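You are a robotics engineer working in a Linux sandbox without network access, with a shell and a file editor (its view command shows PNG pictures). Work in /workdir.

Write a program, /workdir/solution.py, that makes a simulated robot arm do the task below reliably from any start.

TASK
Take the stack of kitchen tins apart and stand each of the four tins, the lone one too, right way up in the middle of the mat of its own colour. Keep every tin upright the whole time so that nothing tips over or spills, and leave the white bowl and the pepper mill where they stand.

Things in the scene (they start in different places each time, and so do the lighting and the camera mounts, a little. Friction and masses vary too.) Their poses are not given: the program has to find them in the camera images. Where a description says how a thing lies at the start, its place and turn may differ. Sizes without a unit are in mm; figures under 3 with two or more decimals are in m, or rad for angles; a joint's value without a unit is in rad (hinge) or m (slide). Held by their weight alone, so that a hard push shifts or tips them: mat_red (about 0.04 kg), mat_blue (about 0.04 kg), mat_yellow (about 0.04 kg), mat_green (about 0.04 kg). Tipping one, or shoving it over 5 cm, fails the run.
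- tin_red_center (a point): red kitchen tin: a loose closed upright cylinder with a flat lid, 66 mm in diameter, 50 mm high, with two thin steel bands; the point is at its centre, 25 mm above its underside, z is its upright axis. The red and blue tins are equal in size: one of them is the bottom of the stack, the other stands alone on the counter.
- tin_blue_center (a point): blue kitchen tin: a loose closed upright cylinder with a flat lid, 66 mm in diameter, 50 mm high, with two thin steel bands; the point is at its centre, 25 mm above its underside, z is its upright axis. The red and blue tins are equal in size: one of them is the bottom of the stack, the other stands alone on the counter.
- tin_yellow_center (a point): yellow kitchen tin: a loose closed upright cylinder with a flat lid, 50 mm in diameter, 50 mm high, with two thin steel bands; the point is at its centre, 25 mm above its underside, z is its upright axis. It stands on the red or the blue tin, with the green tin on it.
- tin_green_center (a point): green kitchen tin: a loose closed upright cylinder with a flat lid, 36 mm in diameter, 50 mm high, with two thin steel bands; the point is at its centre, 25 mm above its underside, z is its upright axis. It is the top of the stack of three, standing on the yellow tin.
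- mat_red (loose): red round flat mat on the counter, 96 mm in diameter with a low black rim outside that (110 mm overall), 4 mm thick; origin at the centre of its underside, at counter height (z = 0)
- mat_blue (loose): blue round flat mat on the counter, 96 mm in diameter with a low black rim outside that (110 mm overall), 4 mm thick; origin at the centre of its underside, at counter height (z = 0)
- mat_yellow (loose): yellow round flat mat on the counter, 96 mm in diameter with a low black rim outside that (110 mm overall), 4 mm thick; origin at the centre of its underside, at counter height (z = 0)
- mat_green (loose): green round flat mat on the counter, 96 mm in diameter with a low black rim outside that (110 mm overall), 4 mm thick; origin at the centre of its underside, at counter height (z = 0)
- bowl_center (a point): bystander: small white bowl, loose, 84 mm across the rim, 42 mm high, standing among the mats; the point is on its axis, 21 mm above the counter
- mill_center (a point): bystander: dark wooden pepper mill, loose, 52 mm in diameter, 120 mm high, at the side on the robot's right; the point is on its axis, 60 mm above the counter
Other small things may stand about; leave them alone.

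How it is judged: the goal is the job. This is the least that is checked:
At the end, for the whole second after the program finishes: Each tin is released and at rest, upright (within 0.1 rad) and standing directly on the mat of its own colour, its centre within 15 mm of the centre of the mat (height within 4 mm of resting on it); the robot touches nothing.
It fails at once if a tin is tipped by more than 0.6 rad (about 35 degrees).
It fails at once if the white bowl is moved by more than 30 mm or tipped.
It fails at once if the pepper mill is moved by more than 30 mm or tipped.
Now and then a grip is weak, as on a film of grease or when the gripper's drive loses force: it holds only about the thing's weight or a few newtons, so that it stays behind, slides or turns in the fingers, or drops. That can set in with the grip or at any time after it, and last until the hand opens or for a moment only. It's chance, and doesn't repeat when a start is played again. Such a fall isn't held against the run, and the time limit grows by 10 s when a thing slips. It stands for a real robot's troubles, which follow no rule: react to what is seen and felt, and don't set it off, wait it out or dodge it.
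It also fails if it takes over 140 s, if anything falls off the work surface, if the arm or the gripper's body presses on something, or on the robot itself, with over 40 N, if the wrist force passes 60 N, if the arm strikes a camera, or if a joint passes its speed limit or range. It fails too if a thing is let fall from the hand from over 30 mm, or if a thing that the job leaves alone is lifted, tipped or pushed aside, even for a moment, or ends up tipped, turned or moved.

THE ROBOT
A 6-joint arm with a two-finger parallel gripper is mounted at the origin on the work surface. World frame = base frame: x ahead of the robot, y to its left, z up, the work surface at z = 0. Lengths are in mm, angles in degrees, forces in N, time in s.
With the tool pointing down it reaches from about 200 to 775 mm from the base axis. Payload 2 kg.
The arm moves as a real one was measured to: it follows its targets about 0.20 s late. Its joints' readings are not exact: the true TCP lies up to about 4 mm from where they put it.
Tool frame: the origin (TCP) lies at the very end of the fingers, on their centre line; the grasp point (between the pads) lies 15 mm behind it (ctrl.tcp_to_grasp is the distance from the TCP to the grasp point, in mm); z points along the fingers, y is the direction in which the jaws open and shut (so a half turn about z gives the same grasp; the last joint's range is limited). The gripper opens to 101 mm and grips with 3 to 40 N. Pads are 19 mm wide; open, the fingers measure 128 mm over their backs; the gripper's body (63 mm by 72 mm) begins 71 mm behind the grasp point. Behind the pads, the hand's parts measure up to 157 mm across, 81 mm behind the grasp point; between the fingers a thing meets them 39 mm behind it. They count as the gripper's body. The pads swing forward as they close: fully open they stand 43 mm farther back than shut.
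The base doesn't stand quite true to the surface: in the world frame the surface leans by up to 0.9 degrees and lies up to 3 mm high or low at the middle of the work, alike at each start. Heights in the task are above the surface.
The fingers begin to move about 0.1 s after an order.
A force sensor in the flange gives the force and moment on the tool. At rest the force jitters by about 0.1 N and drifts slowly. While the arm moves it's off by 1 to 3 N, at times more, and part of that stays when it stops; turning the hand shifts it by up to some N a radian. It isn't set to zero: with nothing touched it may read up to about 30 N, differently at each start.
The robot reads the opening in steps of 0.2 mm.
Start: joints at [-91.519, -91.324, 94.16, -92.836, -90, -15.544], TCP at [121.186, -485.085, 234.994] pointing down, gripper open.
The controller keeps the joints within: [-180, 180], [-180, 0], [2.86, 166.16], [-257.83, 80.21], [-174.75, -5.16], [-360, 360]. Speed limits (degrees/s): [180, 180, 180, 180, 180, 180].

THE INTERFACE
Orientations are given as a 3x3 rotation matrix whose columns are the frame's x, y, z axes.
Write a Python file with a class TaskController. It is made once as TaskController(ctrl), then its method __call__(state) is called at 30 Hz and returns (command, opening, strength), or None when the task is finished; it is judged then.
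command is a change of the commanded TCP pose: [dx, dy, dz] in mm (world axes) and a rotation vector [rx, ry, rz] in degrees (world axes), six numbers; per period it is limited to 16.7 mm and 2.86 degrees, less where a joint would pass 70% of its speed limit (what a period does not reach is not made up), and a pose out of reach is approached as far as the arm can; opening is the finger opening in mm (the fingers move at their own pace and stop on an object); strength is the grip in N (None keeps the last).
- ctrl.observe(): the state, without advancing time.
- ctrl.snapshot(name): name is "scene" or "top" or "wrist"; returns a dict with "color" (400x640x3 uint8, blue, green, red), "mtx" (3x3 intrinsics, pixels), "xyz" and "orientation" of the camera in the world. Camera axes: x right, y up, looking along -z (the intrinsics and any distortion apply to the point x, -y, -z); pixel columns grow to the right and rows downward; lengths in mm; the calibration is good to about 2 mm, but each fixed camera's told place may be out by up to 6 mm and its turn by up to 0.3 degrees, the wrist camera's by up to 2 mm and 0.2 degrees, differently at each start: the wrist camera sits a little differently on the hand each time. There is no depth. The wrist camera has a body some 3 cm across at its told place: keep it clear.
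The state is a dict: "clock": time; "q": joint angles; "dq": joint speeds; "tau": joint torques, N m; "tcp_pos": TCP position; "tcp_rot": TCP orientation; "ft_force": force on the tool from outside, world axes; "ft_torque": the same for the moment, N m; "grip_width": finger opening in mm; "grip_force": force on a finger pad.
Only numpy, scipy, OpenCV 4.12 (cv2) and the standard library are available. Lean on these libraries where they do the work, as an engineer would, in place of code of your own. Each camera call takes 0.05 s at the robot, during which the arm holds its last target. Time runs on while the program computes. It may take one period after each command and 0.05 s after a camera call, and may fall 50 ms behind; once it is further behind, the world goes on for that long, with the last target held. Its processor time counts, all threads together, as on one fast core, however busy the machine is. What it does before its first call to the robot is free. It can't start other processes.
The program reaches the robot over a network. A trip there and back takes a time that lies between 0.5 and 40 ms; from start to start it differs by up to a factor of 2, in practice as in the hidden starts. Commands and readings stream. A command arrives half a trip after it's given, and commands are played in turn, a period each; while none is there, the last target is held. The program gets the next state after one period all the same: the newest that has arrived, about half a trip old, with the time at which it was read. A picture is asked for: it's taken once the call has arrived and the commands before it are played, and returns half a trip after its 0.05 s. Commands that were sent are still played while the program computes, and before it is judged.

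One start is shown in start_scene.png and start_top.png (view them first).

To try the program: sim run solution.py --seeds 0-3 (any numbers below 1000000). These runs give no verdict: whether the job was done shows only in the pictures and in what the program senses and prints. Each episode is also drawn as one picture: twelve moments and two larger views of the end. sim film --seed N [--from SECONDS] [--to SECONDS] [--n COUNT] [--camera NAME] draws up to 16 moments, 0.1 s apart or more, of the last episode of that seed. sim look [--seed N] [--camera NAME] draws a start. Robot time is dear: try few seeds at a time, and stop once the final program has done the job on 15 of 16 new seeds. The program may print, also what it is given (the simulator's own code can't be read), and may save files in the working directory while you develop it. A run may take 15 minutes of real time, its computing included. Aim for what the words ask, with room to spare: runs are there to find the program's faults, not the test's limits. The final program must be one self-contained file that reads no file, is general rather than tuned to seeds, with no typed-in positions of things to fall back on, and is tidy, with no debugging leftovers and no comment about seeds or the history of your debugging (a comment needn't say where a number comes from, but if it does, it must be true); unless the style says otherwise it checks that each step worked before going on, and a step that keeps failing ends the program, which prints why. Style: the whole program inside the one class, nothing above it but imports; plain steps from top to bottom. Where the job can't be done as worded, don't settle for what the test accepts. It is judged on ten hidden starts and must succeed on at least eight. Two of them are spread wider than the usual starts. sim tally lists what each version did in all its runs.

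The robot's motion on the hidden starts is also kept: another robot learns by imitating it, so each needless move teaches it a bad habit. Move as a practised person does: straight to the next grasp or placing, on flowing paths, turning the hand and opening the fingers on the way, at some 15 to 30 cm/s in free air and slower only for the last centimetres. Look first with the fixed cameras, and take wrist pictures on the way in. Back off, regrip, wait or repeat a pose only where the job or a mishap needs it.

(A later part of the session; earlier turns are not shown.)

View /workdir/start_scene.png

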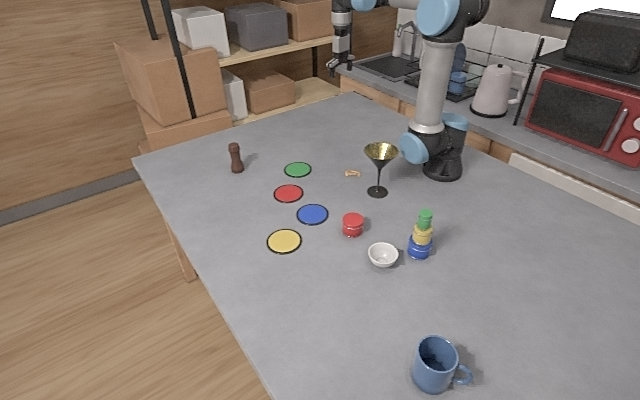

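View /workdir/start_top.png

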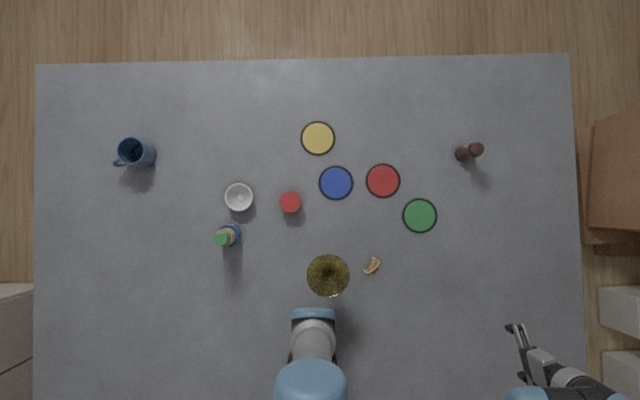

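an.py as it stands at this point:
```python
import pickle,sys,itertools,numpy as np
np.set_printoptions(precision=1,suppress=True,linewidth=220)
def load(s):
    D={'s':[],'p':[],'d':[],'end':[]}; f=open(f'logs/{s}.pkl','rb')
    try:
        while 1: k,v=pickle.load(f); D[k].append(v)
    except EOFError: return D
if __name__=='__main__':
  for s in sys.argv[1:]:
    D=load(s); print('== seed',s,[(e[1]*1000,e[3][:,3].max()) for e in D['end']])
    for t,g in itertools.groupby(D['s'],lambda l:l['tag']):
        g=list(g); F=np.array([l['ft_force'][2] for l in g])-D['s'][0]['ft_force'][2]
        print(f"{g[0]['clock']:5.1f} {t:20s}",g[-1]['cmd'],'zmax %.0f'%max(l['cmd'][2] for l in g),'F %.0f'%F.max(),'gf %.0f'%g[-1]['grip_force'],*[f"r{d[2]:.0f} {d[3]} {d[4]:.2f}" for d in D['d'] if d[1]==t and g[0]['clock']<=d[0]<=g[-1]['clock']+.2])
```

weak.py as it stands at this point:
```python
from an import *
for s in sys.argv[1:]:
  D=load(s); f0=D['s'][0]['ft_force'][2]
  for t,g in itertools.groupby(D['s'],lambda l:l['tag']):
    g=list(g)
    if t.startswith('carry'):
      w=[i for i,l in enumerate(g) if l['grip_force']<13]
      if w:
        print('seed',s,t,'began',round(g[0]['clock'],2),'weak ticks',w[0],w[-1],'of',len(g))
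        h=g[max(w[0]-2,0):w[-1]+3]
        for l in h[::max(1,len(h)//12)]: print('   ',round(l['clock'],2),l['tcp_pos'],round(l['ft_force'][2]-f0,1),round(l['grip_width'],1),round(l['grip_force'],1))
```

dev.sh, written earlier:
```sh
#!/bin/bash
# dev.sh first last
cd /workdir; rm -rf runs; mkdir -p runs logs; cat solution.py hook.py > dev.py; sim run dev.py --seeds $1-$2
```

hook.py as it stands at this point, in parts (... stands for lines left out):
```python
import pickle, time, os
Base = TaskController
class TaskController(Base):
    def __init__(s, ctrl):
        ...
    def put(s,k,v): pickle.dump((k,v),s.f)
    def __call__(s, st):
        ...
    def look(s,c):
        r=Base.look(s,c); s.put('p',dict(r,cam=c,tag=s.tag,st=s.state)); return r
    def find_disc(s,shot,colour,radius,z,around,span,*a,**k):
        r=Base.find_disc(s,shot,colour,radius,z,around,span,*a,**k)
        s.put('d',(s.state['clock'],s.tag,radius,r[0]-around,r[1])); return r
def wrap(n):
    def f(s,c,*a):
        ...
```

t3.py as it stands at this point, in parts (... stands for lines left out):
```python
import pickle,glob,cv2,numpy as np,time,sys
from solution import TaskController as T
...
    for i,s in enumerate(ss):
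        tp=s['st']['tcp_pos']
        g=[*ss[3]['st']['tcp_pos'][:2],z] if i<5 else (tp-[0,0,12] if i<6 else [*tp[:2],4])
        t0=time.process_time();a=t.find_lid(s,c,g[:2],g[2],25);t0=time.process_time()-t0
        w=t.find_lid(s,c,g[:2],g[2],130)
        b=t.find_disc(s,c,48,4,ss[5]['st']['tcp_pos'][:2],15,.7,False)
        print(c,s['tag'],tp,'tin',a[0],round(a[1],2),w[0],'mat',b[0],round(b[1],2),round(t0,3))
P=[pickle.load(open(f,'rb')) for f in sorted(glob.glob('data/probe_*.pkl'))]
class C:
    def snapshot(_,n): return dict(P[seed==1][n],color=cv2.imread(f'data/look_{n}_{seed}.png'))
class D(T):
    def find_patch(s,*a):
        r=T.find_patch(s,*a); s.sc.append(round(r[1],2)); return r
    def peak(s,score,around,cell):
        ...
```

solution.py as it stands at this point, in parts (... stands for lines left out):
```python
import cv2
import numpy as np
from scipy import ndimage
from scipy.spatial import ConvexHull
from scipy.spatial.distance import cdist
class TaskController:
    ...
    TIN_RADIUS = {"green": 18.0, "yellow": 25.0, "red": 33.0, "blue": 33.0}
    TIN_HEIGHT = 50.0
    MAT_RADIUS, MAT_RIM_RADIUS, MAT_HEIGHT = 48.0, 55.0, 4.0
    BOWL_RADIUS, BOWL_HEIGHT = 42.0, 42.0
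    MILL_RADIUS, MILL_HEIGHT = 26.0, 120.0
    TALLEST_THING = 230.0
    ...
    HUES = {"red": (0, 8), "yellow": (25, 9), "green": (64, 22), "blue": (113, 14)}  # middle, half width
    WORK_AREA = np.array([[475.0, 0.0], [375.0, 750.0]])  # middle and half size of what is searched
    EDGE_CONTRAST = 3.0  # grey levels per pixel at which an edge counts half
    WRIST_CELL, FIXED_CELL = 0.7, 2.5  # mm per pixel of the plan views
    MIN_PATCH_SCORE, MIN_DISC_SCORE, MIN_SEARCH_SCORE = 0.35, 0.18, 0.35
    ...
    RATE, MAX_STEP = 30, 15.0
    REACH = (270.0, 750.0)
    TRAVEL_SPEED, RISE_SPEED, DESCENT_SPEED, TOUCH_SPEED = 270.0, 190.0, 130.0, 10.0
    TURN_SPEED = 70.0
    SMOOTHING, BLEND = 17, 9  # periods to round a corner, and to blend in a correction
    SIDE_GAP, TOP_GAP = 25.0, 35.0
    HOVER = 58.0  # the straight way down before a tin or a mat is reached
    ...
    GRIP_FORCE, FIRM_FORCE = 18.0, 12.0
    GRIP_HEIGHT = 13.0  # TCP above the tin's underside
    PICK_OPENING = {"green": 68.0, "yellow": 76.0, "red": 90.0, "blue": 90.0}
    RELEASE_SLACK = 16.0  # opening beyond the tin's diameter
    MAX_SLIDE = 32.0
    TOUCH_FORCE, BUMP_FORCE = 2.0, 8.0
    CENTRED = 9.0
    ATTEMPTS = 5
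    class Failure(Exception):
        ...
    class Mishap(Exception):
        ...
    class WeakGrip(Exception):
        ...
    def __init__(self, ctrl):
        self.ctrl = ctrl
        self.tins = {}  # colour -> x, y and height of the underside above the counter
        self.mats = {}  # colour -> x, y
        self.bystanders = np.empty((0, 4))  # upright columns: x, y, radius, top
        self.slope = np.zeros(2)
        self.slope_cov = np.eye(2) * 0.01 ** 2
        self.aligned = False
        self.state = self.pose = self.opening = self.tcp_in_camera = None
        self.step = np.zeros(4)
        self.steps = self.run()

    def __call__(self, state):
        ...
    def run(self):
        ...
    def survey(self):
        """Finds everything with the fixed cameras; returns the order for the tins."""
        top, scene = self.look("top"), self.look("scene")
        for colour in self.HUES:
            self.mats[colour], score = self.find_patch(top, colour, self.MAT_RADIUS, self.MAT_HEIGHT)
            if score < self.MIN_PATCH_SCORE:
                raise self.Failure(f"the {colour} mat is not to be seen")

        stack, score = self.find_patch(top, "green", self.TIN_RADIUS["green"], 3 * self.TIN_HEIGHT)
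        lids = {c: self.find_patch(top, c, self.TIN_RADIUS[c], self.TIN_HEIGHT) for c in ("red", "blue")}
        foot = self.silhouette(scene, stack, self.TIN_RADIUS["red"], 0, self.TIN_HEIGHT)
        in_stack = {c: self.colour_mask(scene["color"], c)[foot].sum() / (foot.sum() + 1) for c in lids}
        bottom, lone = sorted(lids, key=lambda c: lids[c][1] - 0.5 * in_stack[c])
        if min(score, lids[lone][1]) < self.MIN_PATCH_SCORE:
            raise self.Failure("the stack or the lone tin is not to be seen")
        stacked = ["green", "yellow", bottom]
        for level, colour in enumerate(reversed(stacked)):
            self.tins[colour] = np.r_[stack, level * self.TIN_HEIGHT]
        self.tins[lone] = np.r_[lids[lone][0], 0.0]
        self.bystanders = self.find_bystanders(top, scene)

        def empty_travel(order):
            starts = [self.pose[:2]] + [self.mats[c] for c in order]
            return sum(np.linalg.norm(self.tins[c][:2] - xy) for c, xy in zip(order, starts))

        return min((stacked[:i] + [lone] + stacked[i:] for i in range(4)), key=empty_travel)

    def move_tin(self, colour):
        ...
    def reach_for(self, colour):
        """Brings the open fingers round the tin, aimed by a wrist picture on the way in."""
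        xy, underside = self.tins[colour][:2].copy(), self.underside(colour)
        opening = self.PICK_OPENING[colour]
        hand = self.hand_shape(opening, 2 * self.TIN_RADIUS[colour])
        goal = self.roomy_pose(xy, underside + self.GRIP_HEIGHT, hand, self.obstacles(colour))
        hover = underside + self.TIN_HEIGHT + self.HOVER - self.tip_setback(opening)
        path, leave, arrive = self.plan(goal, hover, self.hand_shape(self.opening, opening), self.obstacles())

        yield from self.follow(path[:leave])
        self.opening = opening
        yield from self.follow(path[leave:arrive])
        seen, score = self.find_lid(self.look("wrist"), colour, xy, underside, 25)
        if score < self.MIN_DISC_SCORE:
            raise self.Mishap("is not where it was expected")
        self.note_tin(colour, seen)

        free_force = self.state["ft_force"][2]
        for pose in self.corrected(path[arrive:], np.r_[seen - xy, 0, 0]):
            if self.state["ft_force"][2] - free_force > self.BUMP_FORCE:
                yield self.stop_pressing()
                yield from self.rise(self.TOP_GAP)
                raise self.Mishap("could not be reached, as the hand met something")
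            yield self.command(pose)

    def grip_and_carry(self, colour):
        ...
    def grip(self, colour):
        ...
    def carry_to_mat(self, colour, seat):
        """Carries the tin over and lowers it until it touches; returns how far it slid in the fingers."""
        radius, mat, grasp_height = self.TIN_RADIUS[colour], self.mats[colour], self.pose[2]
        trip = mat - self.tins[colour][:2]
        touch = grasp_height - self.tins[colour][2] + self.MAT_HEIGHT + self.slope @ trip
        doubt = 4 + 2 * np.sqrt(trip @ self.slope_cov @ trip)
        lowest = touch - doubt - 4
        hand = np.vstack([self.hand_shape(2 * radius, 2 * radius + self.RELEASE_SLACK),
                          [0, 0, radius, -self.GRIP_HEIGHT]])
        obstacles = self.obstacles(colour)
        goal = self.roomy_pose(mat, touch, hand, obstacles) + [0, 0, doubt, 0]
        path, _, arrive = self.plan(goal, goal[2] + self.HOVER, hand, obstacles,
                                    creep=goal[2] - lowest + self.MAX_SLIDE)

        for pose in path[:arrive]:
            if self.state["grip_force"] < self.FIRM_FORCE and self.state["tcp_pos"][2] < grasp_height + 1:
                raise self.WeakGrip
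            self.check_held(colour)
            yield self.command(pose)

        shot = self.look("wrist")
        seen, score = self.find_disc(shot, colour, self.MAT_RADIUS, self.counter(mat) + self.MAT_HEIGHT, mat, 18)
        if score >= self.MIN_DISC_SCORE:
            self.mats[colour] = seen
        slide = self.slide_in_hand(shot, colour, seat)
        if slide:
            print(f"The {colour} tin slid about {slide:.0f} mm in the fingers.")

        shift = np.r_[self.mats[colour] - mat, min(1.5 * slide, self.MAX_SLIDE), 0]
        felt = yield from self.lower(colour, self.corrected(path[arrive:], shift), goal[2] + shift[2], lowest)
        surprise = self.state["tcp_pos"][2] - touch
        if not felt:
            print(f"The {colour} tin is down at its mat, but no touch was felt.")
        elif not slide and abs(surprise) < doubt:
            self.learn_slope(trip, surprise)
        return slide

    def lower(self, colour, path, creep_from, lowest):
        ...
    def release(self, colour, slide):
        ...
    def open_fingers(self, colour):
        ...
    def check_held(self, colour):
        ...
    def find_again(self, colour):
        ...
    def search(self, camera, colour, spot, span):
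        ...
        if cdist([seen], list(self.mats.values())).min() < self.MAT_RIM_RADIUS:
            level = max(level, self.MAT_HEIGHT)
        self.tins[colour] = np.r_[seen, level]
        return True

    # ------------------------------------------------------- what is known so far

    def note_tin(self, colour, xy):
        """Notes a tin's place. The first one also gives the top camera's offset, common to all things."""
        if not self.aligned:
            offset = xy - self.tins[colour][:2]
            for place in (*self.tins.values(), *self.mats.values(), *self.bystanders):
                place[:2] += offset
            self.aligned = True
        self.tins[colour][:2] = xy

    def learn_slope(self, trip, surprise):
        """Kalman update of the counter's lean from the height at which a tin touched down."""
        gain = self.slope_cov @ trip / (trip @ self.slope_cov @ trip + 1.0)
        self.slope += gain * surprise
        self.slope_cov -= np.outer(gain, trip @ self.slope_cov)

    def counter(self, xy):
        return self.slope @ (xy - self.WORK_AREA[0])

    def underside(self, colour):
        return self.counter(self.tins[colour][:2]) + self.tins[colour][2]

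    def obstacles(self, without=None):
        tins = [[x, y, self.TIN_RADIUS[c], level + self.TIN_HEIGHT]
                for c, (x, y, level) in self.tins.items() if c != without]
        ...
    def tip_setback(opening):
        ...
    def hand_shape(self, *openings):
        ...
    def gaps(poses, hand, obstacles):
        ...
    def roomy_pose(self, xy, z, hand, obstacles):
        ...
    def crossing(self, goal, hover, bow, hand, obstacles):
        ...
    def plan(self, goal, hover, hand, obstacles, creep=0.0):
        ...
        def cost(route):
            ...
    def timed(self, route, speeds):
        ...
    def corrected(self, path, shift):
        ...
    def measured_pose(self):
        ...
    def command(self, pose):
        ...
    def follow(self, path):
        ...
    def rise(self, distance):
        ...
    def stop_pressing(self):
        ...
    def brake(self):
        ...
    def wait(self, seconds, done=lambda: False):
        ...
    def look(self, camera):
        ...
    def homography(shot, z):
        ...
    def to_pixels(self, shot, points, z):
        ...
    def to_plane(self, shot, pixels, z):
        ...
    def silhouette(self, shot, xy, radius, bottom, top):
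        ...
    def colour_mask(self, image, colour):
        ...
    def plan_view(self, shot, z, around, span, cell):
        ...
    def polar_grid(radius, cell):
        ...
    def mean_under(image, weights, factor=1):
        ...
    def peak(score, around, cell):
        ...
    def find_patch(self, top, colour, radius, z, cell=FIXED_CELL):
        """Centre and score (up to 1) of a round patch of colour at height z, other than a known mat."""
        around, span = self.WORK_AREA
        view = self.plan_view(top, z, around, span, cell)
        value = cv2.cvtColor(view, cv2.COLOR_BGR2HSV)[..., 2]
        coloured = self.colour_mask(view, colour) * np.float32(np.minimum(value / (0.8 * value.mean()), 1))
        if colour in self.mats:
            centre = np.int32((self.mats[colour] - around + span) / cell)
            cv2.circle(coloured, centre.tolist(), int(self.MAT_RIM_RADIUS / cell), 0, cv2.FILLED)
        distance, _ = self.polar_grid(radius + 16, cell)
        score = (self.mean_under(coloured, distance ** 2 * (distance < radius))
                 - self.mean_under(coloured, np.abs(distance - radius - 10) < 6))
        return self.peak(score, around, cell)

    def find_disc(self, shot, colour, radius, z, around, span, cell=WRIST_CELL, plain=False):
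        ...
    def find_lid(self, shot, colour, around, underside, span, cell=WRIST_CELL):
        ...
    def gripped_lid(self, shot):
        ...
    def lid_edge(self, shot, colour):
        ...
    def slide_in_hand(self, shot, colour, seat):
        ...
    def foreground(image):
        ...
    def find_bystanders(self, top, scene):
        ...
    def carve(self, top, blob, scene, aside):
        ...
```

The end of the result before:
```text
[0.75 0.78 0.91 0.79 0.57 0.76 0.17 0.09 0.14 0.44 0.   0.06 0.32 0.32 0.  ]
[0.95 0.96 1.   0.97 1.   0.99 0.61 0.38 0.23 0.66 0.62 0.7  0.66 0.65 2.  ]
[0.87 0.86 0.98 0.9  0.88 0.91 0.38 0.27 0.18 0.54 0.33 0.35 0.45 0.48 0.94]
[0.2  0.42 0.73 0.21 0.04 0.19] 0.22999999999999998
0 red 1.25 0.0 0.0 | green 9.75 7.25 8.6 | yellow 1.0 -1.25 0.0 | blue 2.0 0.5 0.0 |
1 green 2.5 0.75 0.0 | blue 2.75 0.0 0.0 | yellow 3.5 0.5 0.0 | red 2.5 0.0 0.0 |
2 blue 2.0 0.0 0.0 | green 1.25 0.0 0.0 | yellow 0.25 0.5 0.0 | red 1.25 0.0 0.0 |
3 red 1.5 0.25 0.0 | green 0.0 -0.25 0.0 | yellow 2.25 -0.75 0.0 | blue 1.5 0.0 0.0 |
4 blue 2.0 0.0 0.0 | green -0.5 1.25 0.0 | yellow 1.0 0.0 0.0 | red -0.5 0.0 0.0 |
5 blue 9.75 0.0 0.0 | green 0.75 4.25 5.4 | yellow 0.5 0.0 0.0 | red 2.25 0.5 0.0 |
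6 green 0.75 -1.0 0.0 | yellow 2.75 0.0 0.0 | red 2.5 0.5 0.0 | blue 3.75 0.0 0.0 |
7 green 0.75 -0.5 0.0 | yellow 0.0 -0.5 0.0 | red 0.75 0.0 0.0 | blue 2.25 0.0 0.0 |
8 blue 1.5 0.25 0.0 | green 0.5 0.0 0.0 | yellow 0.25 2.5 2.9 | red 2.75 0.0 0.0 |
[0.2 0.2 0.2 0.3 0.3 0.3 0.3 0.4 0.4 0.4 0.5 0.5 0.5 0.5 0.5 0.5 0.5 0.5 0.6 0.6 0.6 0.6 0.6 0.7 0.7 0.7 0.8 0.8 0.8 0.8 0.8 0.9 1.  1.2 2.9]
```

```bash
cd /workdir; cp t3.py t5.py; cat >> t5.py <<'E'
out=[]
for seed in np.argsort(M[:,4]-M[:,10])[:6]:
    t=T(C()); im=t.look('top')['color']; print(seed,M[seed,4],M[seed,10],np.median(im[100:300,100:500].reshape(-1,3),0))
    m=t.colour_mask(cv2.GaussianBlur(im,(0,0),.9),'green')>0; o=im.copy(); o[m]=(255,0,255)
    out.append(cv2.resize(np.hstack([im[100:280,140:460],o[100:280,140:460]]),None,fx=1.5,fy=1.5))
cv2.imwrite('pics/a.png',np.vstack([np.hstack(out[i*2:i*2+2]) for i in range(3)]))
E
python3 t5.py | tail -6
```

View /workdir/pics/a.png

```text
red released [663.9 187.6  13.2] tin [663.6 189.1] 0.67 [663.6 189.1] mat [655.8 190.1] 0.64 0.005
red above [664.  187.6 158.8] tin [663.8 190.6] 0.8 [663.8 190.6] mat [656.  191.7] 0.86 0.006
[0.75 0.78 0.91 0.79 0.57 0.76 0.17 0.09 0.14 0.44 0.   0.06 0.32 0.32 0.  ]
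[0.95 0.96 1.   0.97 1.   0.99 0.61 0.38 0.23 0.66 0.62 0.7  0.66 0.65 2.  ]
[0.87 0.86 0.98 0.9  0.88 0.91 0.38 0.27 0.18 0.54 0.33 0.35 0.45 0.48 0.94]
[0.2  0.42 0.73 0.21 0.04 0.19] 0.22999999999999998
Traceback (most recent call last):
  File "/workdir/t5.py", line 40, in <module>
    t=T(C()); im=t.look('top')['color']; print(seed,M[seed,4],M[seed,10],np.median(im[100:300,100:500].reshape(-1,3),0))
                 ~~~~~~^^^^^^^
  File "/workdir/solution.py", line 428, in look
    shot = self.ctrl.snapshot(camera)
  File "/workdir/t5.py", line 18, in snapshot
    def snapshot(_,n): return dict(P[seed==1][n],color=cv2.imread(f'data/look_{n}_{seed}.png'))
                                   ~^^^^^^^^^
TypeError: list indices must be integers or slices, not numpy.bool
```

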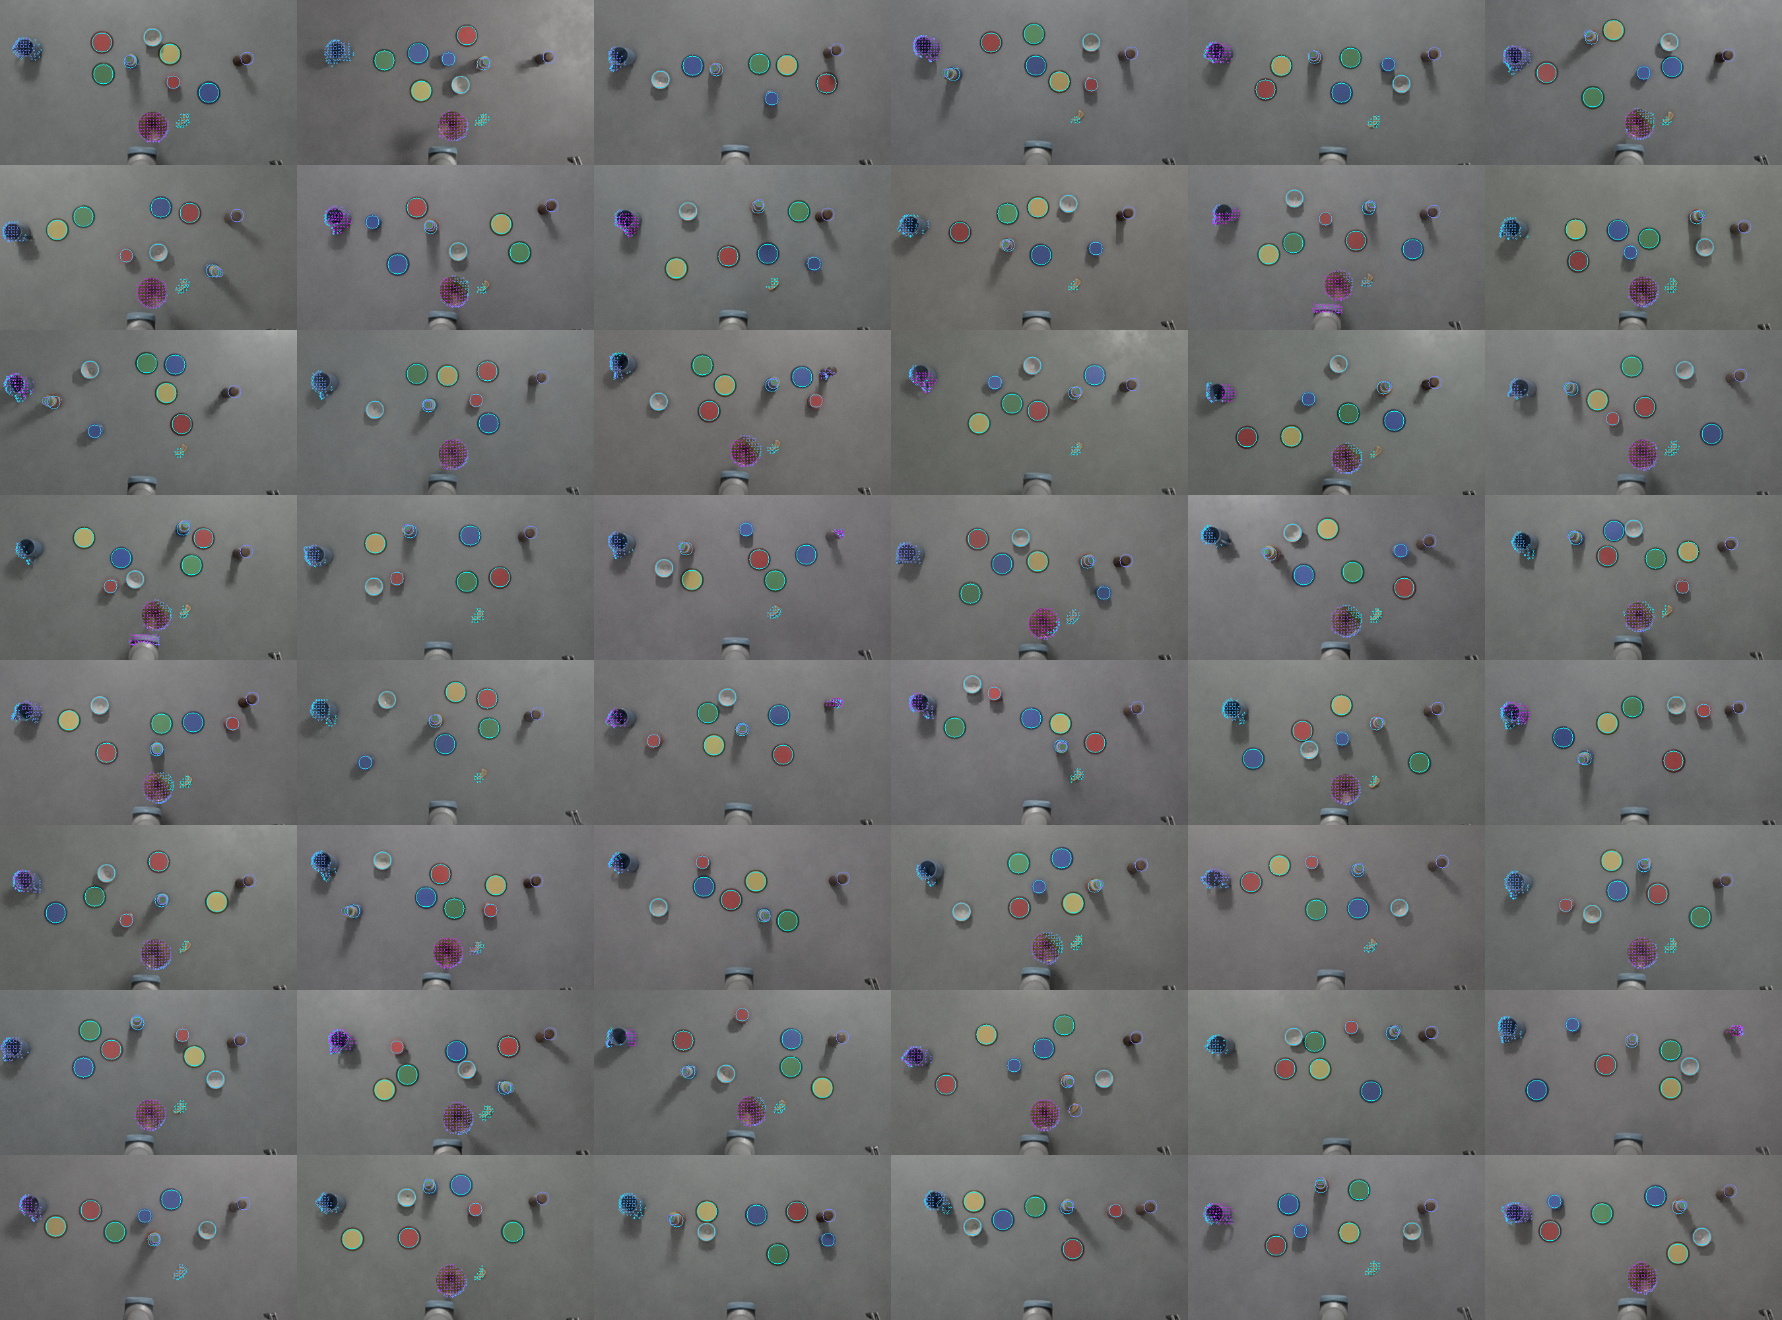

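```bash
cd /workdir; python3 - <<'E'
exec(open('ed.py').read())
between("        if colour in self.mats:\n","        distance, _ = self.polar_grid(radius + 16","")
rep("at height z, other than a known mat.","at height z, anywhere in the work area.")
rep('''        stack, score = self.find_patch(top, "green"''','''        on_mats = np.any([self.silhouette(top, mat, self.MAT_RIM_RADIUS, 0, self.MAT_HEIGHT)
                          for mat in self.mats.values()], axis=0)
        stack, score = self.find_patch(top, "green"''')
between("        on_mats = np.any","        foot = ",'''        stack, score = self.find_tin_from_above(top, "green", 2 * self.TIN_HEIGHT)
        lids = {c: self.find_tin_from_above(top, c, 0) for c in ("red", "blue")}
''')
rep('''    def find_disc(''','''    def find_tin_from_above(self, top, colour, underside):
        """Centre and score of a tin's lid in the top picture, with the mat of its colour blacked out."""
        mat = self.silhouette(top, self.mats[colour], self.MAT_RIM_RADIUS, 0, self.MAT_HEIGHT)
        without_mat = dict(top, color=top["color"] * ~mat[..., None])
        return self.find_patch(without_mat, colour, self.TIN_RADIUS[colour], underside + self.TIN_HEIGHT)

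    def find_disc(''')
save()
E
sed -i 's/s.middle,/0,/' hook.py
OPENBLAS_NUM_THREADS=1 python3 t3.py | tail -4; ./dev.sh 9 14 | grep -v drawn; python3 an.py 9 10 11 12 13 14 | cut -c1-130 | grep -v ' grip'; python3 weak.py 9 10 11 12 13 14
```

```text
[0.75 0.78 0.91 0.79 0.57 0.76 0.17 0.09 0.14 0.44 0.   0.03 0.32 0.32 0.  ]
[0.95 0.96 1.   0.97 1.   0.99 0.61 0.38 0.23 0.66 0.   0.7  0.66 0.65 2.  ]
[0.87 0.86 0.98 0.9  0.88 0.91 0.38 0.27 0.18 0.54 0.   0.35 0.46 0.48 0.94]
[0.2  0.42 0.73 0.21 0.57 0.19] 0.22999999999999998
seed 9: ran (25.91 s, 0.11 s of it while the program computed)
  peaks (forces smoothed over 0.04 s; joint_speed as a share of its limit): {'wrist_N': 18.15, 'joint_speed': 0.19}
  printed:
    Done: every tin stands on its mat.
seed 10: ran (30.94 s, 0.12 s of it while the program computed)
  peaks (forces smoothed over 0.04 s; joint_speed as a share of its limit): {'wrist_N': 15.73, 'joint_speed': 0.25}
  printed:
    The blue tin slid about 2 mm in the fingers.
    Done: every tin stands on its mat.
seed 11: ran (34.99 s, 0.1 s of it while the program computed)
  peaks (forces smoothed over 0.04 s; joint_speed as a share of its limit): {'wrist_N': 15.79, 'joint_speed': 0.22}
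  printed:
    The grip on the yellow tin is weak: gripping again.
    The blue tin slipped out of the fingers.
    Done: every tin stands on its mat.
seed 12: ran (35.68 s, 0.12 s of it while the program computed)
  peaks (forces smoothed over 0.04 s; joint_speed as a share of its limit): {'wrist_N': 11.99, 'joint_speed': 0.31}
  printed:
    Done: every tin stands on its mat.
seed 13: ran (25.0 s, 0.08 s of it while the program computed)
  peaks (forces smoothed over 0.04 s; joint_speed as a share of its limit): {'wrist_N': 15.73, 'joint_speed': 0.27}
  printed:
    Done: every tin stands on its mat.
seed 14: ran (28.2 s, 0.1 s of it while the program computed)
  peaks (forces smoothed over 0.04 s; joint_speed as a share of its limit): {'wrist_N': 10.12, 'joint_speed': 0.19}
  printed:
    Done: every tin stands on its mat.
6 run
== seed 9 [(array([14.1, -8.4]), np.float64(120.0))]
  0.0 reach_for blue       [ 458.6 -284.5   13.   -76. ] zmax 235 F 1 gf 0 r33 [-5.9 -0.8] 0.81
  3.3 carry_to_mat blue    [431.8 -28.8  12.2 -76. ] zmax 79 F 5 gf 22 r48 [-3.8  0.6] 0.43
  6.7 release blue         [431.8 -28.8  14.8 -76. ] zmax 15 F 20 gf 0 r33 [-1.1 -0.6] 0.70
  6.9 reach_for green      [480.6 122.5 111.9 -76. ] zmax 183 F 1 gf 0 r18 [-2.5  2. ] 0.70
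  9.7 carry_to_mat green   [635.4 127.1  16.2 -76. ] zmax 146 F 3 gf 17 r48 [-3.4  1.9] 0.73
 12.1 release green        [635.4 127.1  18.8 -76. ] zmax 19 F 10 gf 0 r18 [-0.5 -1.5] 0.56
 12.3 reach_for yellow     [480.  127.7  62.1 -76. ] zmax 133 F 1 gf 0 r25 [-3.2  7.2] 0.79
 14.9 carry_to_mat yellow  [664.5 -21.2  18.5 -76. ] zmax 98 F 5 gf 18 r48 [-2.2  1. ] 0.77
 17.5 release yellow       [664.5 -21.2  21.  -76. ] zmax 21 F 9 gf 0 r25 [-1.   0.8] 0.59
 17.8 reach_for red        [480.8 125.2  12.  -76. ] zmax 78 F 1 gf 0 r33 [-2.3  4.7] 0.76
 20.4 carry_to_mat red     [548.4 358.8  13.4 -76. ] zmax 74 F 8 gf 21 r48 [-6.3  2.4] 0.42
 23.1 release red          [548.4 358.8 100.8 -76. ] zmax 101 F 9 gf 0 r33 [-0.5 -0.7] 0.63
== seed 10 [(array([  8.2, -11.4]), np.float64(230.0))]
  0.0 reach_for green      [ 637.3 -177.2  113.   -76. ] zmax 235 F 1 gf 0 r18 [3.6 6. ] 0.73
  4.1 carry_to_mat green   [456.9 172.6   9.3 -76. ] zmax 147 F 8 gf 17 r48 [-5.6 -3.1] 0.46
  8.6 release green        [456.9 172.6  11.9 -76. ] zmax 12 F 18 gf 0 r18 [ 1.5 -0.4] 0.54
  8.9 reach_for yellow     [ 638.5 -180.6   66.1  -76. ] zmax 137 F 1 gf 0 r25 [ 1.1 -3.4] 0.85
 12.3 carry_to_mat yellow  [397.1 289.9  10.5 -76. ] zmax 102 F 4 gf 19 r48 [-7.  -3.2] 0.58
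 16.3 release yellow       [397.1 289.9  13.1 -76. ] zmax 13 F 3 gf 0 r25 [ 1.3 -0.1] 0.57
 16.5 reach_for red        [576.4  22.5  13.3 -76. ] zmax 79 F 1 gf 0 r33 [-1.7 -1. ] 0.83
 19.6 carry_to_mat red     [ 477.8 -128.3   16.1  -76. ] zmax 77 F 19 gf 22 r48 [-2.3 -3. ] 0.61
 22.3 release red          [ 477.8 -128.3   18.6  -76. ] zmax 19 F 17 gf 0 r33 [ 2.2 -1.1] 0.63
 22.5 reach_for blue       [ 640.3 -182.7   16.3  -76. ] zmax 79 F 2 gf 0 r33 [ 2.9 -5.5] 0.82
 25.0 carry_to_mat blue    [ 444.7 -404.7   21.8  -76. ] zmax 81 F 19 gf 21 r48 [ 0.1 -3.1] 0.64
 28.1 release blue         [ 444.7 -404.7  109.4  -76. ] zmax 109 F 3 gf 0 r33 [ 1.8 -1.6] 0.56
== seed 11 [(array([11.5, -9.7]), np.float64(200.0))]
  0.0 reach_for green      [ 611.9 -301.3  113.   -76. ] zmax 235 F 2 gf 0 r18 [7.5 6.5] 0.65
  3.8 carry_to_mat green   [511.2 -80.2  11.5 -76. ] zmax 146 F 3 gf 17 r48 [-4.1 -0.4] 0.46
  7.2 release green        [511.2 -80.2  14.  -76. ] zmax 14 F 15 gf 0 r18 [-0.9 -0.9] 0.58
  7.4 reach_for yellow     [ 613.  -304.9   67.1  -76. ] zmax 135 F 1 gf 0 r25 [ 1.  -3.5] 0.84
 10.3 carry_to_mat yellow  [ 613.  -304.9   67.1  -76. ] zmax 69 F 4 gf 0
 11.2 carry_to_mat yellow  [557.  276.6  12.6 -76. ] zmax 98 F 6 gf 19 r48 [-5.  -0.3] 0.53
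 15.4 release yellow       [557.  276.6  15.1 -76. ] zmax 15 F 13 gf 0 r25 [-0.9  0.7] 0.64
 15.7 reach_for blue       [446.4   8.3  12.7 -76. ] zmax 167 F 2 gf 0 r33 [-2.5 -3.3] 0.79
 19.4 carry_to_mat blue    [483.5  29.7  61.1 -76. ] zmax 61 F 11 gf 1
 20.1 find_again blue      [497.1  37.6  65.9 -76. ] zmax 66 F 2 gf 0 r33 [-3.9 -3.5] 0.83 r33 [-31.9 -31.9] 0.00
 20.7 reach_for blue       [449.8   9.8  12.8 -76. ] zmax 71 F 1 gf 0 r33 [-1.9 -0. ] 0.82
 22.4 carry_to_mat blue    [553.9  71.9  15.8 -76. ] zmax 73 F 10 gf 21 r48 [-2.8 -0.2] 0.48
 24.6 release blue         [553.9  71.9  18.7 -76. ] zmax 19 F 18 gf 0 r33 [ 0.4 -0.2] 0.61
 24.9 reach_for red        [ 616.4 -304.6   17.5  -76. ] zmax 82 F 2 gf 0 r33 [ 4.5 -3.3] 0.79
 28.0 carry_to_mat red     [402.8 263.   11.4 -76. ] zmax 102 F 6 gf 22 r48 [-5.3 -0.8] 0.52
 32.2 release red          [402.8 263.   99.1 -76. ] zmax 99 F 18 gf 0 r33 [ 0.4 -0.6] 0.66
== seed 12 [(array([ 13. , -10.4]), np.float64(120.0))]
  0.0 reach_for blue       [379.6 211.2  13.  -76. ] zmax 235 F 1 gf 0 r33 [-3.2 -2.8] 0.78
  4.5 carry_to_mat blue    [ 699.9 -157.    23.8  -76. ] zmax 85 F 12 gf 22 r48 [3.  3.6] 0.64
  8.1 release blue         [ 699.9 -157.    26.   -76. ] zmax 26 F 7 gf 0 r33 [ 0.3 -1.8] 0.65
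  8.3 reach_for green      [510.2 410.  108.3 -76. ] zmax 182 F 2 gf 0 r18 [-0.6  9.5] 0.66
 12.5 carry_to_mat green   [705.3 -20.1  17.1 -76. ] zmax 147 F 3 gf 17 r48 [2.  2.7] 0.81
 16.3 release green        [705.3 -20.1  19.6 -76. ] zmax 20 F 11 gf 0 r18 [-0.6 -0.3] 0.74
 16.6 reach_for yellow     [510.6 413.4  59.2 -76. ] zmax 131 F 2 gf 0 r25 [-0.2 12.9] 0.78
 20.2 carry_to_mat yellow  [ 561.8 -116.2   17.2  -76. ] zmax 114 F 4 gf 19 r48 [2.8 1.7] 0.80
 24.4 release yellow       [ 561.8 -116.2   19.7  -76. ] zmax 20 F 14 gf 0 r25 [-0.6 -0.1] 0.74
 24.6 reach_for red        [513.1 411.9   9.4 -76. ] zmax 76 F 2 gf 0 r33 [ 2.2 11.4] 0.79
 28.3 carry_to_mat red     [ 413.5 -190.6   16.3  -76. ] zmax 109 F 7 gf 22 r48 [3.1 0.4] 0.62
 32.9 release red          [ 413.5 -190.6  103.9  -76. ] zmax 104 F 8 gf 0 r33 [-0.4 -0.2] 0.69
== seed 13 [(array([ 13.6, -11.6]), np.float64(210.0))]
  0.0 reach_for green      [494.   56.3 113.  -76. ] zmax 235 F 2 gf 0 r18 [-5.5 -2.5] 0.72
  4.3 carry_to_mat green   [644.9 118.3  16.7 -76. ] zmax 146 F 5 gf 17 r48 [-2.   2.9] 0.65
  6.8 release green        [644.9 118.3  19.3 -76. ] zmax 19 F 12 gf 0 r18 [-1.3 -0.4] 0.56
  7.0 reach_for yellow     [495.4  48.6  63.3 -76. ] zmax 134 F 2 gf 0 r25 [ 1.5 -7.8] 0.84
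  9.6 carry_to_mat yellow  [636.7 -30.   18.3 -76. ] zmax 97 F 18 gf 18 r48 [-0.9  3.1] 0.80
 11.9 release yellow       [636.7 -30.   20.9 -76. ] zmax 21 F 13 gf 0 r25 [-1.2  0.5] 0.59
 12.1 reach_for blue       [494.5  49.7  12.9 -76. ] zmax 78 F 2 gf 0 r33 [ 0.5 -6.7] 0.81
 14.5 carry_to_mat blue    [ 405.3 -225.8   17.3  -76. ] zmax 97 F 8 gf 22 r48 [0.3 1.9] 0.61
 17.5 release blue         [ 405.3 -225.8   19.7  -76. ] zmax 20 F 19 gf 0 r33 [-1.1 -0.3] 0.68
 17.7 reach_for red        [ 514.9 -161.6   15.3  -76. ] zmax 77 F 2 gf 0 r33 [0.8 1.4] 0.81
 20.0 carry_to_mat red     [ 656.7 -223.9   20.8  -76. ] zmax 78 F 8 gf 22 r48 [-0.2  4. ] 0.63
 22.2 release red          [ 656.7 -223.9  108.   -76. ] zmax 108 F 8 gf 0 r33 [-0.9 -1.4] 0.66
== seed 14 [(array([ 9.7, -9.6]), np.float64(200.0))]
  0.0 reach_for green      [ 580.8 -161.1  113.   -76. ] zmax 235 F 1 gf 0 r18 [3.  0.2] 0.74
  3.9 carry_to_mat green   [663.5 165.9  13.2 -76. ] zmax 147 F 3 gf 17 r48 [-3.3 -1. ] 0.56
  7.7 release green        [663.5 165.9  15.7 -76. ] zmax 16 F 9 gf 0 r18 [-1.1 -1.2] 0.65
  7.9 reach_for yellow     [ 582.6 -168.1   63.6  -76. ] zmax 134 F 1 gf 0 r25 [ 1.8 -7. ] 0.88
 11.2 carry_to_mat yellow  [570.5  55.   13.7 -76. ] zmax 98 F 4 gf 19 r48 [-3.2 -1.5] 0.55
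 13.9 release yellow       [570.5  55.   16.1 -76. ] zmax 16 F 12 gf 0 r25 [-1.2  0.6] 0.66
 14.2 reach_for blue       [ 580.9 -166.1   14.3  -76. ] zmax 79 F 1 gf 0 r33 [ 0.1 -5. ] 0.85
 16.8 carry_to_mat blue    [ 621.6 -312.7   18.9  -76. ] zmax 76 F 6 gf 22 r48 [-1.8  0.4] 0.61
 19.0 release blue         [ 621.6 -312.7   21.5  -76. ] zmax 21 F 10 gf 0 r33 [-1. -0.] 0.74
 19.2 reach_for red        [ 505.7 -373.1   16.4  -76. ] zmax 78 F 1 gf 0 r33 [-1. -3.] 0.86
 21.5 carry_to_mat red     [445.6 127.1  12.6 -76. ] zmax 78 F 5 gf 22 r48 [-3.4 -1.6] 0.51
 25.4 release red          [445.6 127.1 100.2 -76. ] zmax 100 F 7 gf 0 r33 [-1. -0.] 0.70
seed 11 carry_to_mat yellow began 10.32 weak ticks 5 14 of 15
    10.48 [ 613.1 -304.9   67.4] 2.0 49.5 19.3
    10.52 [ 613.1 -304.9   67.4] 1.3 49.5 14.6
    10.55 [ 613.1 -304.9   67.3] 1.6 49.7 11.0
    10.58 [ 613.1 -304.9   67.4] 0.8 49.7 10.4
    10.62 [ 613.  -304.8   67.4] -0.1 49.7 10.1
    10.65 [ 612.9 -304.8   67.6] -0.2 49.7 9.9
    10.68 [ 612.9 -304.8   67.9] 0.9 50.8 0.0
    10.72 [ 612.9 -304.8   68.1] 0.8 54.7 0.0
    10.75 [ 613.  -304.9   68.3] 0.8 58.9 0.0
    10.78 [ 613.  -304.9   68.3] 0.6 63.2 0.0
    10.82 [ 613.  -304.9   68.2] 0.5 65.7 0.0
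    10.85 [ 613.  -304.9   68.1] 0.4 65.9 0.0
seed 11 carry_to_mat blue began 19.42 weak ticks 18 18 of 19
    20.02 [448.8   9.7  29.3] -2.0 65.1 15.6
    20.05 [450.4  10.6  32.9] -1.1 64.7 15.7
    20.08 [452.6  11.8  36.6] 0.2 63.0 0.5
```

```bash
cd /workdir; python3 - <<'E'
exec(open('ed.py').read())
between("    def note_tin","    def learn_slope",'''    def note_tin(self, colour, xy):
        """Notes where the wrist camera saw a tin, and with it those underneath."""
        before = self.tins[colour][:2].copy()
        for other, tin in self.tins.items():
            if np.linalg.norm(tin[:2] - before) < 1:
                tin[:2] = xy
                self.seen_close.add(other)

    def note_mat(self, colour, xy):
        """Notes where the wrist camera saw a mat. The first one gives the top camera's offset for all things."""
        if not self.aligned:
            offset = xy - self.mats[colour]
            far_tins = [tin for c, tin in self.tins.items() if c not in self.seen_close]
            for place in (*far_tins, *self.mats.values(), *self.bystanders):
                place[:2] += offset
            self.aligned = True
        self.mats[colour] = xy

''')
rep("            self.mats[colour] = seen\n","            self.note_mat(colour, seen)\n")
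rep("self.TIN_RADIUS[colour], self.mats[colour], self.pose[2]","self.TIN_RADIUS[colour], self.mats[colour].copy(), self.pose[2]")
rep("mat, 18)","mat, 20)")
rep("        self.aligned = False\n","        self.seen_close = set()\n        self.aligned = False\n")
rep("self.slope = np.zeros(2)\n","self.slope = np.zeros(2)  # lean of the counter\n")
rep("colour, xy, underside, 25)","colour, xy, underside, 30)")
save()
E
cat > t6.py <<'E'
import pickle,glob,cv2,numpy as np
from solution import TaskController as T
P=[pickle.load(open(f,'rb')) for f in sorted(glob.glob('data/probe_*.pkl'))]
class C:
    def snapshot(_,n): return dict(P[seed==1][n],color=cv2.imread(f'data/look_{n}_{seed}.png'))
def clr(t,path,hand,ob):
    g=t.gaps(path,hand,ob); v=path[:,2,None,None]+hand[:,3:]-ob[:,3]
    return np.maximum(g,v).min()
for seed in range(48):
    t=T(C()); t.pose=np.array([121,-485,235,-76.]); t.opening=101; t.state={'q':np.zeros(6)}; o=[]; R=[]
    for c in t.survey():
        r=t.TIN_RADIUS[c]; op=t.PICK_OPENING[c]; u=t.underside(c)
        g=t.roomy_pose(t.tins[c][:2],u+13,t.hand_shape(op,2*r),t.obstacles(c))
        p=t.plan(g,u+108-t.tip_setback(op),t.hand_shape(t.opening,op),t.obstacles()); p=p[0][p[1]:]
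        o.append((clr(t,p,t.hand_shape(op),t.obstacles(c)),abs(g[3]-t.pose[3]),p[:,2].max() if o else 0,np.hypot(*p[:,:2].T).min(),np.hypot(*p[:,:2].T).max())); t.pose=g
        h=np.vstack([t.hand_shape(2*r,2*r+16),[0,0,r,-13]]); g=t.roomy_pose(t.mats[c],17,h,t.obstacles(c))
        p=t.plan(g,82,h,t.obstacles(c))[0]
        o.append((clr(t,p,h,t.obstacles(c)),abs(g[3]-t.pose[3]),p[:,2].max(),np.hypot(*p[:,:2].T).min(),np.hypot(*p[:,:2].T).max())); t.pose=g; t.opening=2*r+16; t.tins[c]=np.r_[t.mats[c],4]
    o=np.array(o).round().astype(int); print(seed,'gap',o[:,0],'turn',o[:,1],'z',o[:,2].max(),'r',o[:,3].min(),o[:,4].max())
E
python3 t6.py
cat > inj.py <<'E'

Hooked = TaskController
class TaskController(Hooked):
    done=None
    def __call__(s, st):
        r=Hooked.__call__(s,st)
        if s.done is None: s.done=set(); s.n=0
        if r and s.tag.startswith('carry'):
            c=s.tag.split()[1]; d=np.linalg.norm(st['tcp_pos'][:2]-s.mats[c])
            if c not in s.done and d<{'red':130,'blue':60,'yellow':100,'green':8}[c]:
                s.done.add(c); s.n=5; s.wd=2*s.TIN_RADIUS[c]+4; print('test: letting go of',c,'at',st['tcp_pos'],st['clock'])
        if r and s.n: s.n-=1; r=(r[0],s.wd,r[2])
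        return r
E
sed 's/hook.py > dev.py; sim run dev.py/hook.py inj.py > droptest.py; sim run droptest.py/' dev.sh > drop.sh; bash drop.sh 22 23;  python3 an.py 22 23 | cut -c1-190 | grep -v ' grip'
```

```text
0 gap [69 25 27  0 32  0 41 32] turn [0 0 0 0 0 8 0 0] z 184 r 432 690
1 gap [27  0 30 23 27  0 40 57] turn [0 0 0 0 0 0 0 0] z 147 r 441 704
2 gap [193  17  27   0  32   0  41  32] turn [0 0 0 0 0 0 0 0] z 182 r 385 633
3 gap [79 77 19  0  6  0  6  6] turn [ 0  0 45  0  0  0  0  0] z 216 r 472 703
4 gap [30 23 27  0 32  0 41 35] turn [30  0  0  0  0  0  0  0] z 184 r 427 613
5 gap [61 19 27  0 32  0 41  1] turn [ 0 22  0  0  0  0  0 30] z 185 r 424 724
6 gap [27  0 32  0 41 24 30 27] turn [0 0 0 0 0 0 0 0] z 147 r 439 685
7 gap [ 27   0  32   0  41  63 -12 -12] turn [0 0 0 0 0 0 0 0] z 270 r 406 669
8 gap [122  57  27   0  32   0  41  62] turn [0 0 0 0 0 0 0 0] z 185 r 433 710
9 gap [80 73 27  0 32  0 41 57] turn [0 0 0 0 0 0 0 0] z 184 r 439 664
10 gap [27  0 32  0 41 64 31 63] turn [0 0 0 0 0 0 0 0] z 147 r 481 675
11 gap [27  0 32  0 25 29 30 27] turn [ 0  0  0  0 15  0  0  0] z 146 r 449 687
12 gap [133 121  -1  -1  -4  -4  -4  -4] turn [0 0 0 0 0 0 0 0] z 248 r 288 717
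13 gap [27  0 32  0 41 20 18 20] turn [0 0 0 0 0 0 0 0] z 146 r 382 706
14 gap [27  0 32  0 41 -6 20 24] turn [ 0  0  0  0  0  0 22  0] z 198 r 470 715
15 gap [27  0 32  0 32 30 31 55] turn [0 0 0 0 0 0 0 0] z 146 r 471 712
16 gap [27  0 32  0 41 30 31 33] turn [0 0 0 0 0 0 0 0] z 146 r 404 634
17 gap [21 38 27  0 32  0 41 24] turn [0 0 0 0 0 0 0 0] z 184 r 351 691
18 gap [27  0 32  0 41 19 31 19] turn [0 0 0 0 0 0 0 0] z 145 r 455 720
19 gap [ 48  35  27   0  32   0  41 103] turn [0 0 0 0 0 0 0 0] z 185 r 329 702
20 gap [27  0 32  0 38 39 31 26] turn [ 0  0  0  0  0  0  0 22] z 146 r 373 693
21 gap [50 27 27  0 32  0 41 32] turn [0 0 0 0 0 0 0 0] z 185 r 460 705
22 gap [37 37 27  0 32  0 41 27] turn [0 0 0 0 0 0 0 0] z 185 r 495 704
23 gap [72 60 27  0 32  0 41 18] turn [0 0 0 0 0 0 0 0] z 184 r 460 698
24 gap [42 43 27  0 28  0 25 28] turn [0 0 0 0 0 0 8 0] z 187 r 434 693
25 gap [104  19  27   0  32   0  18  17] turn [ 0 15  0  0  0  0  0  0] z 185 r 349 717
26 gap [27  0 36 37 28  0 41 32] turn [0 0 0 0 0 0 0 0] z 146 r 384 635
27 gap [27  0 30 28 29  0 27 29] turn [ 0  0  0  0  0 22  0  0] z 148 r 419 718
28 gap [27  0 32  0 41 19 30 28] turn [ 0  0  0  0  0 45  0  0] z 146 r 425 650
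29 gap [43 38 27  0 32  0 41 39] turn [0 0 0 0 0 0 0 0] z 185 r 392 709
30 gap [27  0 47 44 30  0 41 27] turn [ 0  0  0  0  0  0  0 22] z 146 r 420 695
31 gap [27  0 32  0 35 36 30 47] turn [0 0 0 0 0 0 0 0] z 147 r 289 637
32 gap [27  0 32  0 41 19 18 19] turn [ 0  0  0  0  0 22  0  0] z 145 r 411 696
33 gap [27  0 47 66 29  0 41 28] turn [0 0 0 0 0 0 0 0] z 146 r 475 720
34 gap [27  0 32  0 41 -2 25 82] turn [0 0 0 0 0 0 0 0] z 180 r 467 714
35 gap [27  0 32  0 41 46 30 25] turn [0 0 0 0 0 0 0 0] z 146 r 461 699
36 gap [27  0 32  0 25 27 30 28] turn [ 0  0  0 15  0  0  0  0] z 146 r 445 716
37 gap [27  0 32  0 36 31 30 19] turn [ 0  0  0  0  0  0  0 38] z 147 r 450 681
38 gap [27  0 47 46 32  0 41 25] turn [0 0 0 0 0 0 0 0] z 147 r 328 736
39 gap [27  0 24  0 41 79 23 21] turn [ 0  0 15  0  0  0  8 15] z 147 r 420 711
40 gap [27  0 32  0 41 43 30 28] turn [0 0 0 0 0 0 0 0] z 146 r 428 712
41 gap [ 27   0  32   0  41 109  30 118] turn [0 8 0 0 0 0 0 0] z 145 r 437 733
42 gap [ 27   0  32 -21  22  21  30  25] turn [ 0  0  0  0 22  0  0  0] z 200 r 397 667
43 gap [27  0 47 69 28  0 41 39] turn [0 0 0 0 0 0 0 0] z 146 r 441 729
44 gap [25 23 27  0 32  0 30 25] turn [38  0  0  0  0 15  0 22] z 185 r 435 660
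45 gap [43 43 27  0 32  0 41 27] turn [0 0 0 0 0 0 0 0] z 185 r 456 703
46 gap [124  41  27   0  32   0  41  33] turn [0 0 0 0 0 0 0 0] z 182 r 358 712
47 gap [27  0 33 33 32  0 35  7] turn [ 0  0  0  0  0  0  0 15] z 182 r 463 717
seed 22: ran (20.31 s, 0.22 s of it while the program computed)
  peaks (forces smoothed over 0.04 s; joint_speed as a share of its limit): {'wrist_N': 17.59, 'joint_speed': 0.27}
  printed:
    test: letting go of blue at [491.8  89.9  83. ] 5.8833
    The blue tin slipped out of the fingers.
    The grip on the green tin is weak: gripping again.
    The green tin was not gripped squarely.
    Stopped: the green tin is not to be seen standing upright.
seed 23: ran (42.58 s, 0.17 s of it while the program computed)
  peaks (forces smoothed over 0.04 s; joint_speed as a share of its limit): {'wrist_N': 28.59, 'joint_speed': 0.25}
  printed:
    test: letting go of red at [506.5 -13.1  75.3] 4.8667
    The red tin slid about 51 mm in the fingers.
    The red tin slipped out of the fingers.
    The red tin slid about 2 mm in the fingers.
    test: letting go of green at [ 539.8 -120.3   71.6] 15.425
    The green tin is not seen in the middle of its mat.
    test: letting go of yellow at [ 585.8 -188.4   99.3] 26.3417
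    The yellow tin slid about 12 mm in the fingers.
    The yellow tin slipped out of the fingers.
    The yellow tin was not gripped squarely.
    The yellow tin was not gripped squarely.
    The yellow tin was not gripped squarely.
    Stopped: the yellow tin is not to be seen standing upright.
seed 22 drawn, picture: /workdir/pics/film_20_22.png
seed 23 drawn, picture: /workdir/pics/film_20_23.png
2 run
== seed 22 [(array([ 0.5, -0.3]), np.float64(200.0))]
  0.0 reach_for blue       [ 584.8 -297.9   13.   -76. ] zmax 235 F 1 gf 0 r33 [2.8 7.7] 0.85
  3.6 carry_to_mat blue    [475.8 147.9  38.8 -76. ] zmax 84 F 6 gf 0 r48 [-2.1  3.6] 0.47
  6.3 find_again blue      [475.4 148.6  32.6 -76. ] zmax 36 F 1 gf 0 r33 [-17.9  16.5] 0.81 r33 [-31.9 -31.9] 0.00
  6.9 reach_for blue       [462.3 157.5  17.  -76. ] zmax 69 F 2 gf 0 r33 [ 2.2 -2.7] 0.61
  8.7 carry_to_mat blue    [475.9 148.9  15.5 -76. ] zmax 64 F 10 gf 22 r48 [0.2 0.8] 0.62
 10.4 release blue         [475.9 148.9  17.9 -76. ] zmax 18 F 20 gf 0 r33 [ 1.9 -0. ] 0.49
 10.7 reach_for green      [572.7 294.  113.  -76. ] zmax 185 F 2 gf 0 r18 [0.7 3.1] 0.66
 13.5 carry_to_mat green   [572.7 294.  113.  -76. ] zmax 147 F 4 gf 0
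 16.6 find_again green     [520.1  60.7 225.  -76. ] zmax 225 F 1 gf 0 r18 [ -17.6 -110.7] 0.02 r18 [-31.9 -31.9] 0.00 r18 [-24.1 -24.1] 0.00 r18 [ 30.1 -31.5] 0.00 r18 [ -12.6 -111.5] 0.32 
== seed 23 [(array([ 0. , -0.1]), np.float64(200.0))]
  0.0 reach_for red        [ 411.8 -250.6   13.   -76. ] zmax 235 F 1 gf 0 r33 [1.3 6.3] 0.86
  3.2 carry_to_mat red     [550.2  99.5  65.5 -76. ] zmax 82 F 8 gf 0 r48 [-4.   9.6] 0.54
  5.3 find_again red       [550.9 101.3  58.  -76. ] zmax 62 F 1 gf 0 r33 [-11.9 -36.2] 0.81 r33 [-31.9 -31.8] 0.00
  5.9 reach_for red        [529.8  43.   13.  -76. ] zmax 70 F 2 gf 0 r33 [-0.6  1.7] 0.68
  7.7 carry_to_mat red     [547.  108.5  15.2 -76. ] zmax 70 F 13 gf 22 r48 [ 0.5 -1.4] 0.56
 10.1 release red          [547.  108.5  17.4 -76. ] zmax 17 F 4 gf 0 r33 [-1.5  2.4] 0.70
 10.3 reach_for green      [630.8 256.  113.  -76. ] zmax 184 F 1 gf 0 r18 [1.4 0.3] 0.74
 13.1 carry_to_mat green   [ 541.8 -127.3   27.6  -76. ] zmax 147 F 2 gf 0 r48 [ 3.6 -1.5] 0.76
 15.8 release green        [ 541.8 -127.3   39.8  -76. ] zmax 40 F 30 gf 0 r18 [  4.4 -13.4] 0.33
 16.0 find_again green     [ 541.8 -127.3   39.8  -76. ] zmax 40 F 0 gf 0 r18 [-2.3  5.1] 0.54 r18 [-31.9 -31.8] 0.00 r18 [-24.1 -24.2] 0.00 r18 [-31.9 -31.8] 0.00
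 16.6 reach_for green      [ 540.1 -123.8   17.   -76. ] zmax 82 F 1 gf 0 r18 [ 0.5 -1.6] 0.38
 18.6 carry_to_mat green   [ 541.4 -127.6   15.1  -76. ] zmax 63 F 4 gf 17 r48 [-0.5 -0.3] 0.56
 20.3 release green        [ 541.4 -127.6   17.8  -76. ] zmax 18 F 16 gf 0 r18 [-0.5 -1.1] 0.42
 20.6 reach_for yellow     [628.6 251.9  63.  -76. ] zmax 134 F 1 gf 0 r25 [-2.2 -4.1] 0.72
 24.0 carry_to_mat yellow  [ 575.6 -284.    66.4  -76. ] zmax 102 F 4 gf 0 r48 [ 4.  -0.1] 0.71
 26.7 find_again yellow    [ 577.  -272.6  175.   -76. ] zmax 175 F 1 gf 0 r25 [ 24.5 -37.8] 0.28 r25 [-31.9 -31.8] 0.00 r25 [-31.9 -31.8] 0.00 r25 [ 26.  -31.6] 0.23 r25 [-31.9 -31.8] 0.00 
 28.5 reach_for yellow     [ 593.8 -284.8   17.   -76. ] zmax 175 F 2 gf 0 r25 [0.  9.2] 0.24
 31.0 find_again yellow    [ 593.8 -284.8  129.   -76. ] zmax 129 F 1 gf 0 r25 [ 3.8 -8.4] 0.29 r25 [-31.9 -31.8] 0.00 r25 [-31.9 -31.8] 0.00 r25 [ 7.1 -0.6] 0.24 r25 [-31.9 -31.8] 0.00 r25 
 32.8 reach_for yellow     [ 598.1 -285.7   17.   -76. ] zmax 129 F 1 gf 0 r25 [ 2.2 -3.3] 0.24
 35.0 find_again yellow    [ 598.1 -285.7  129.   -76. ] zmax 129 F 1 gf 0 r25 [-9.5 -6.2] 0.34 r25 [-31.9 -31.8] 0.00 r25 [-31.9 -31.8] 0.00 r25 [-5.6  4.3] 0.24 r25 [-31.9 -31.8] 0.00 r25 
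 36.8 reach_for yellow     [ 574.7 -296.6   17.   -76. ] zmax 129 F 1 gf 0 r25 [-20.2 -18.9] 0.24
 39.1 find_again yellow    [ 574.7 -296.6  129.   -76. ] zmax 129 F 1 gf 0 r25 [  1.  -10.5] 0.25 r25 [-31.9 -31.8] 0.00 r25 [-31.9 -31.8] 0.00 r25 [24.7  8.5] 0.24 r25 [-31.9 -31.8] 0.00 r2
```

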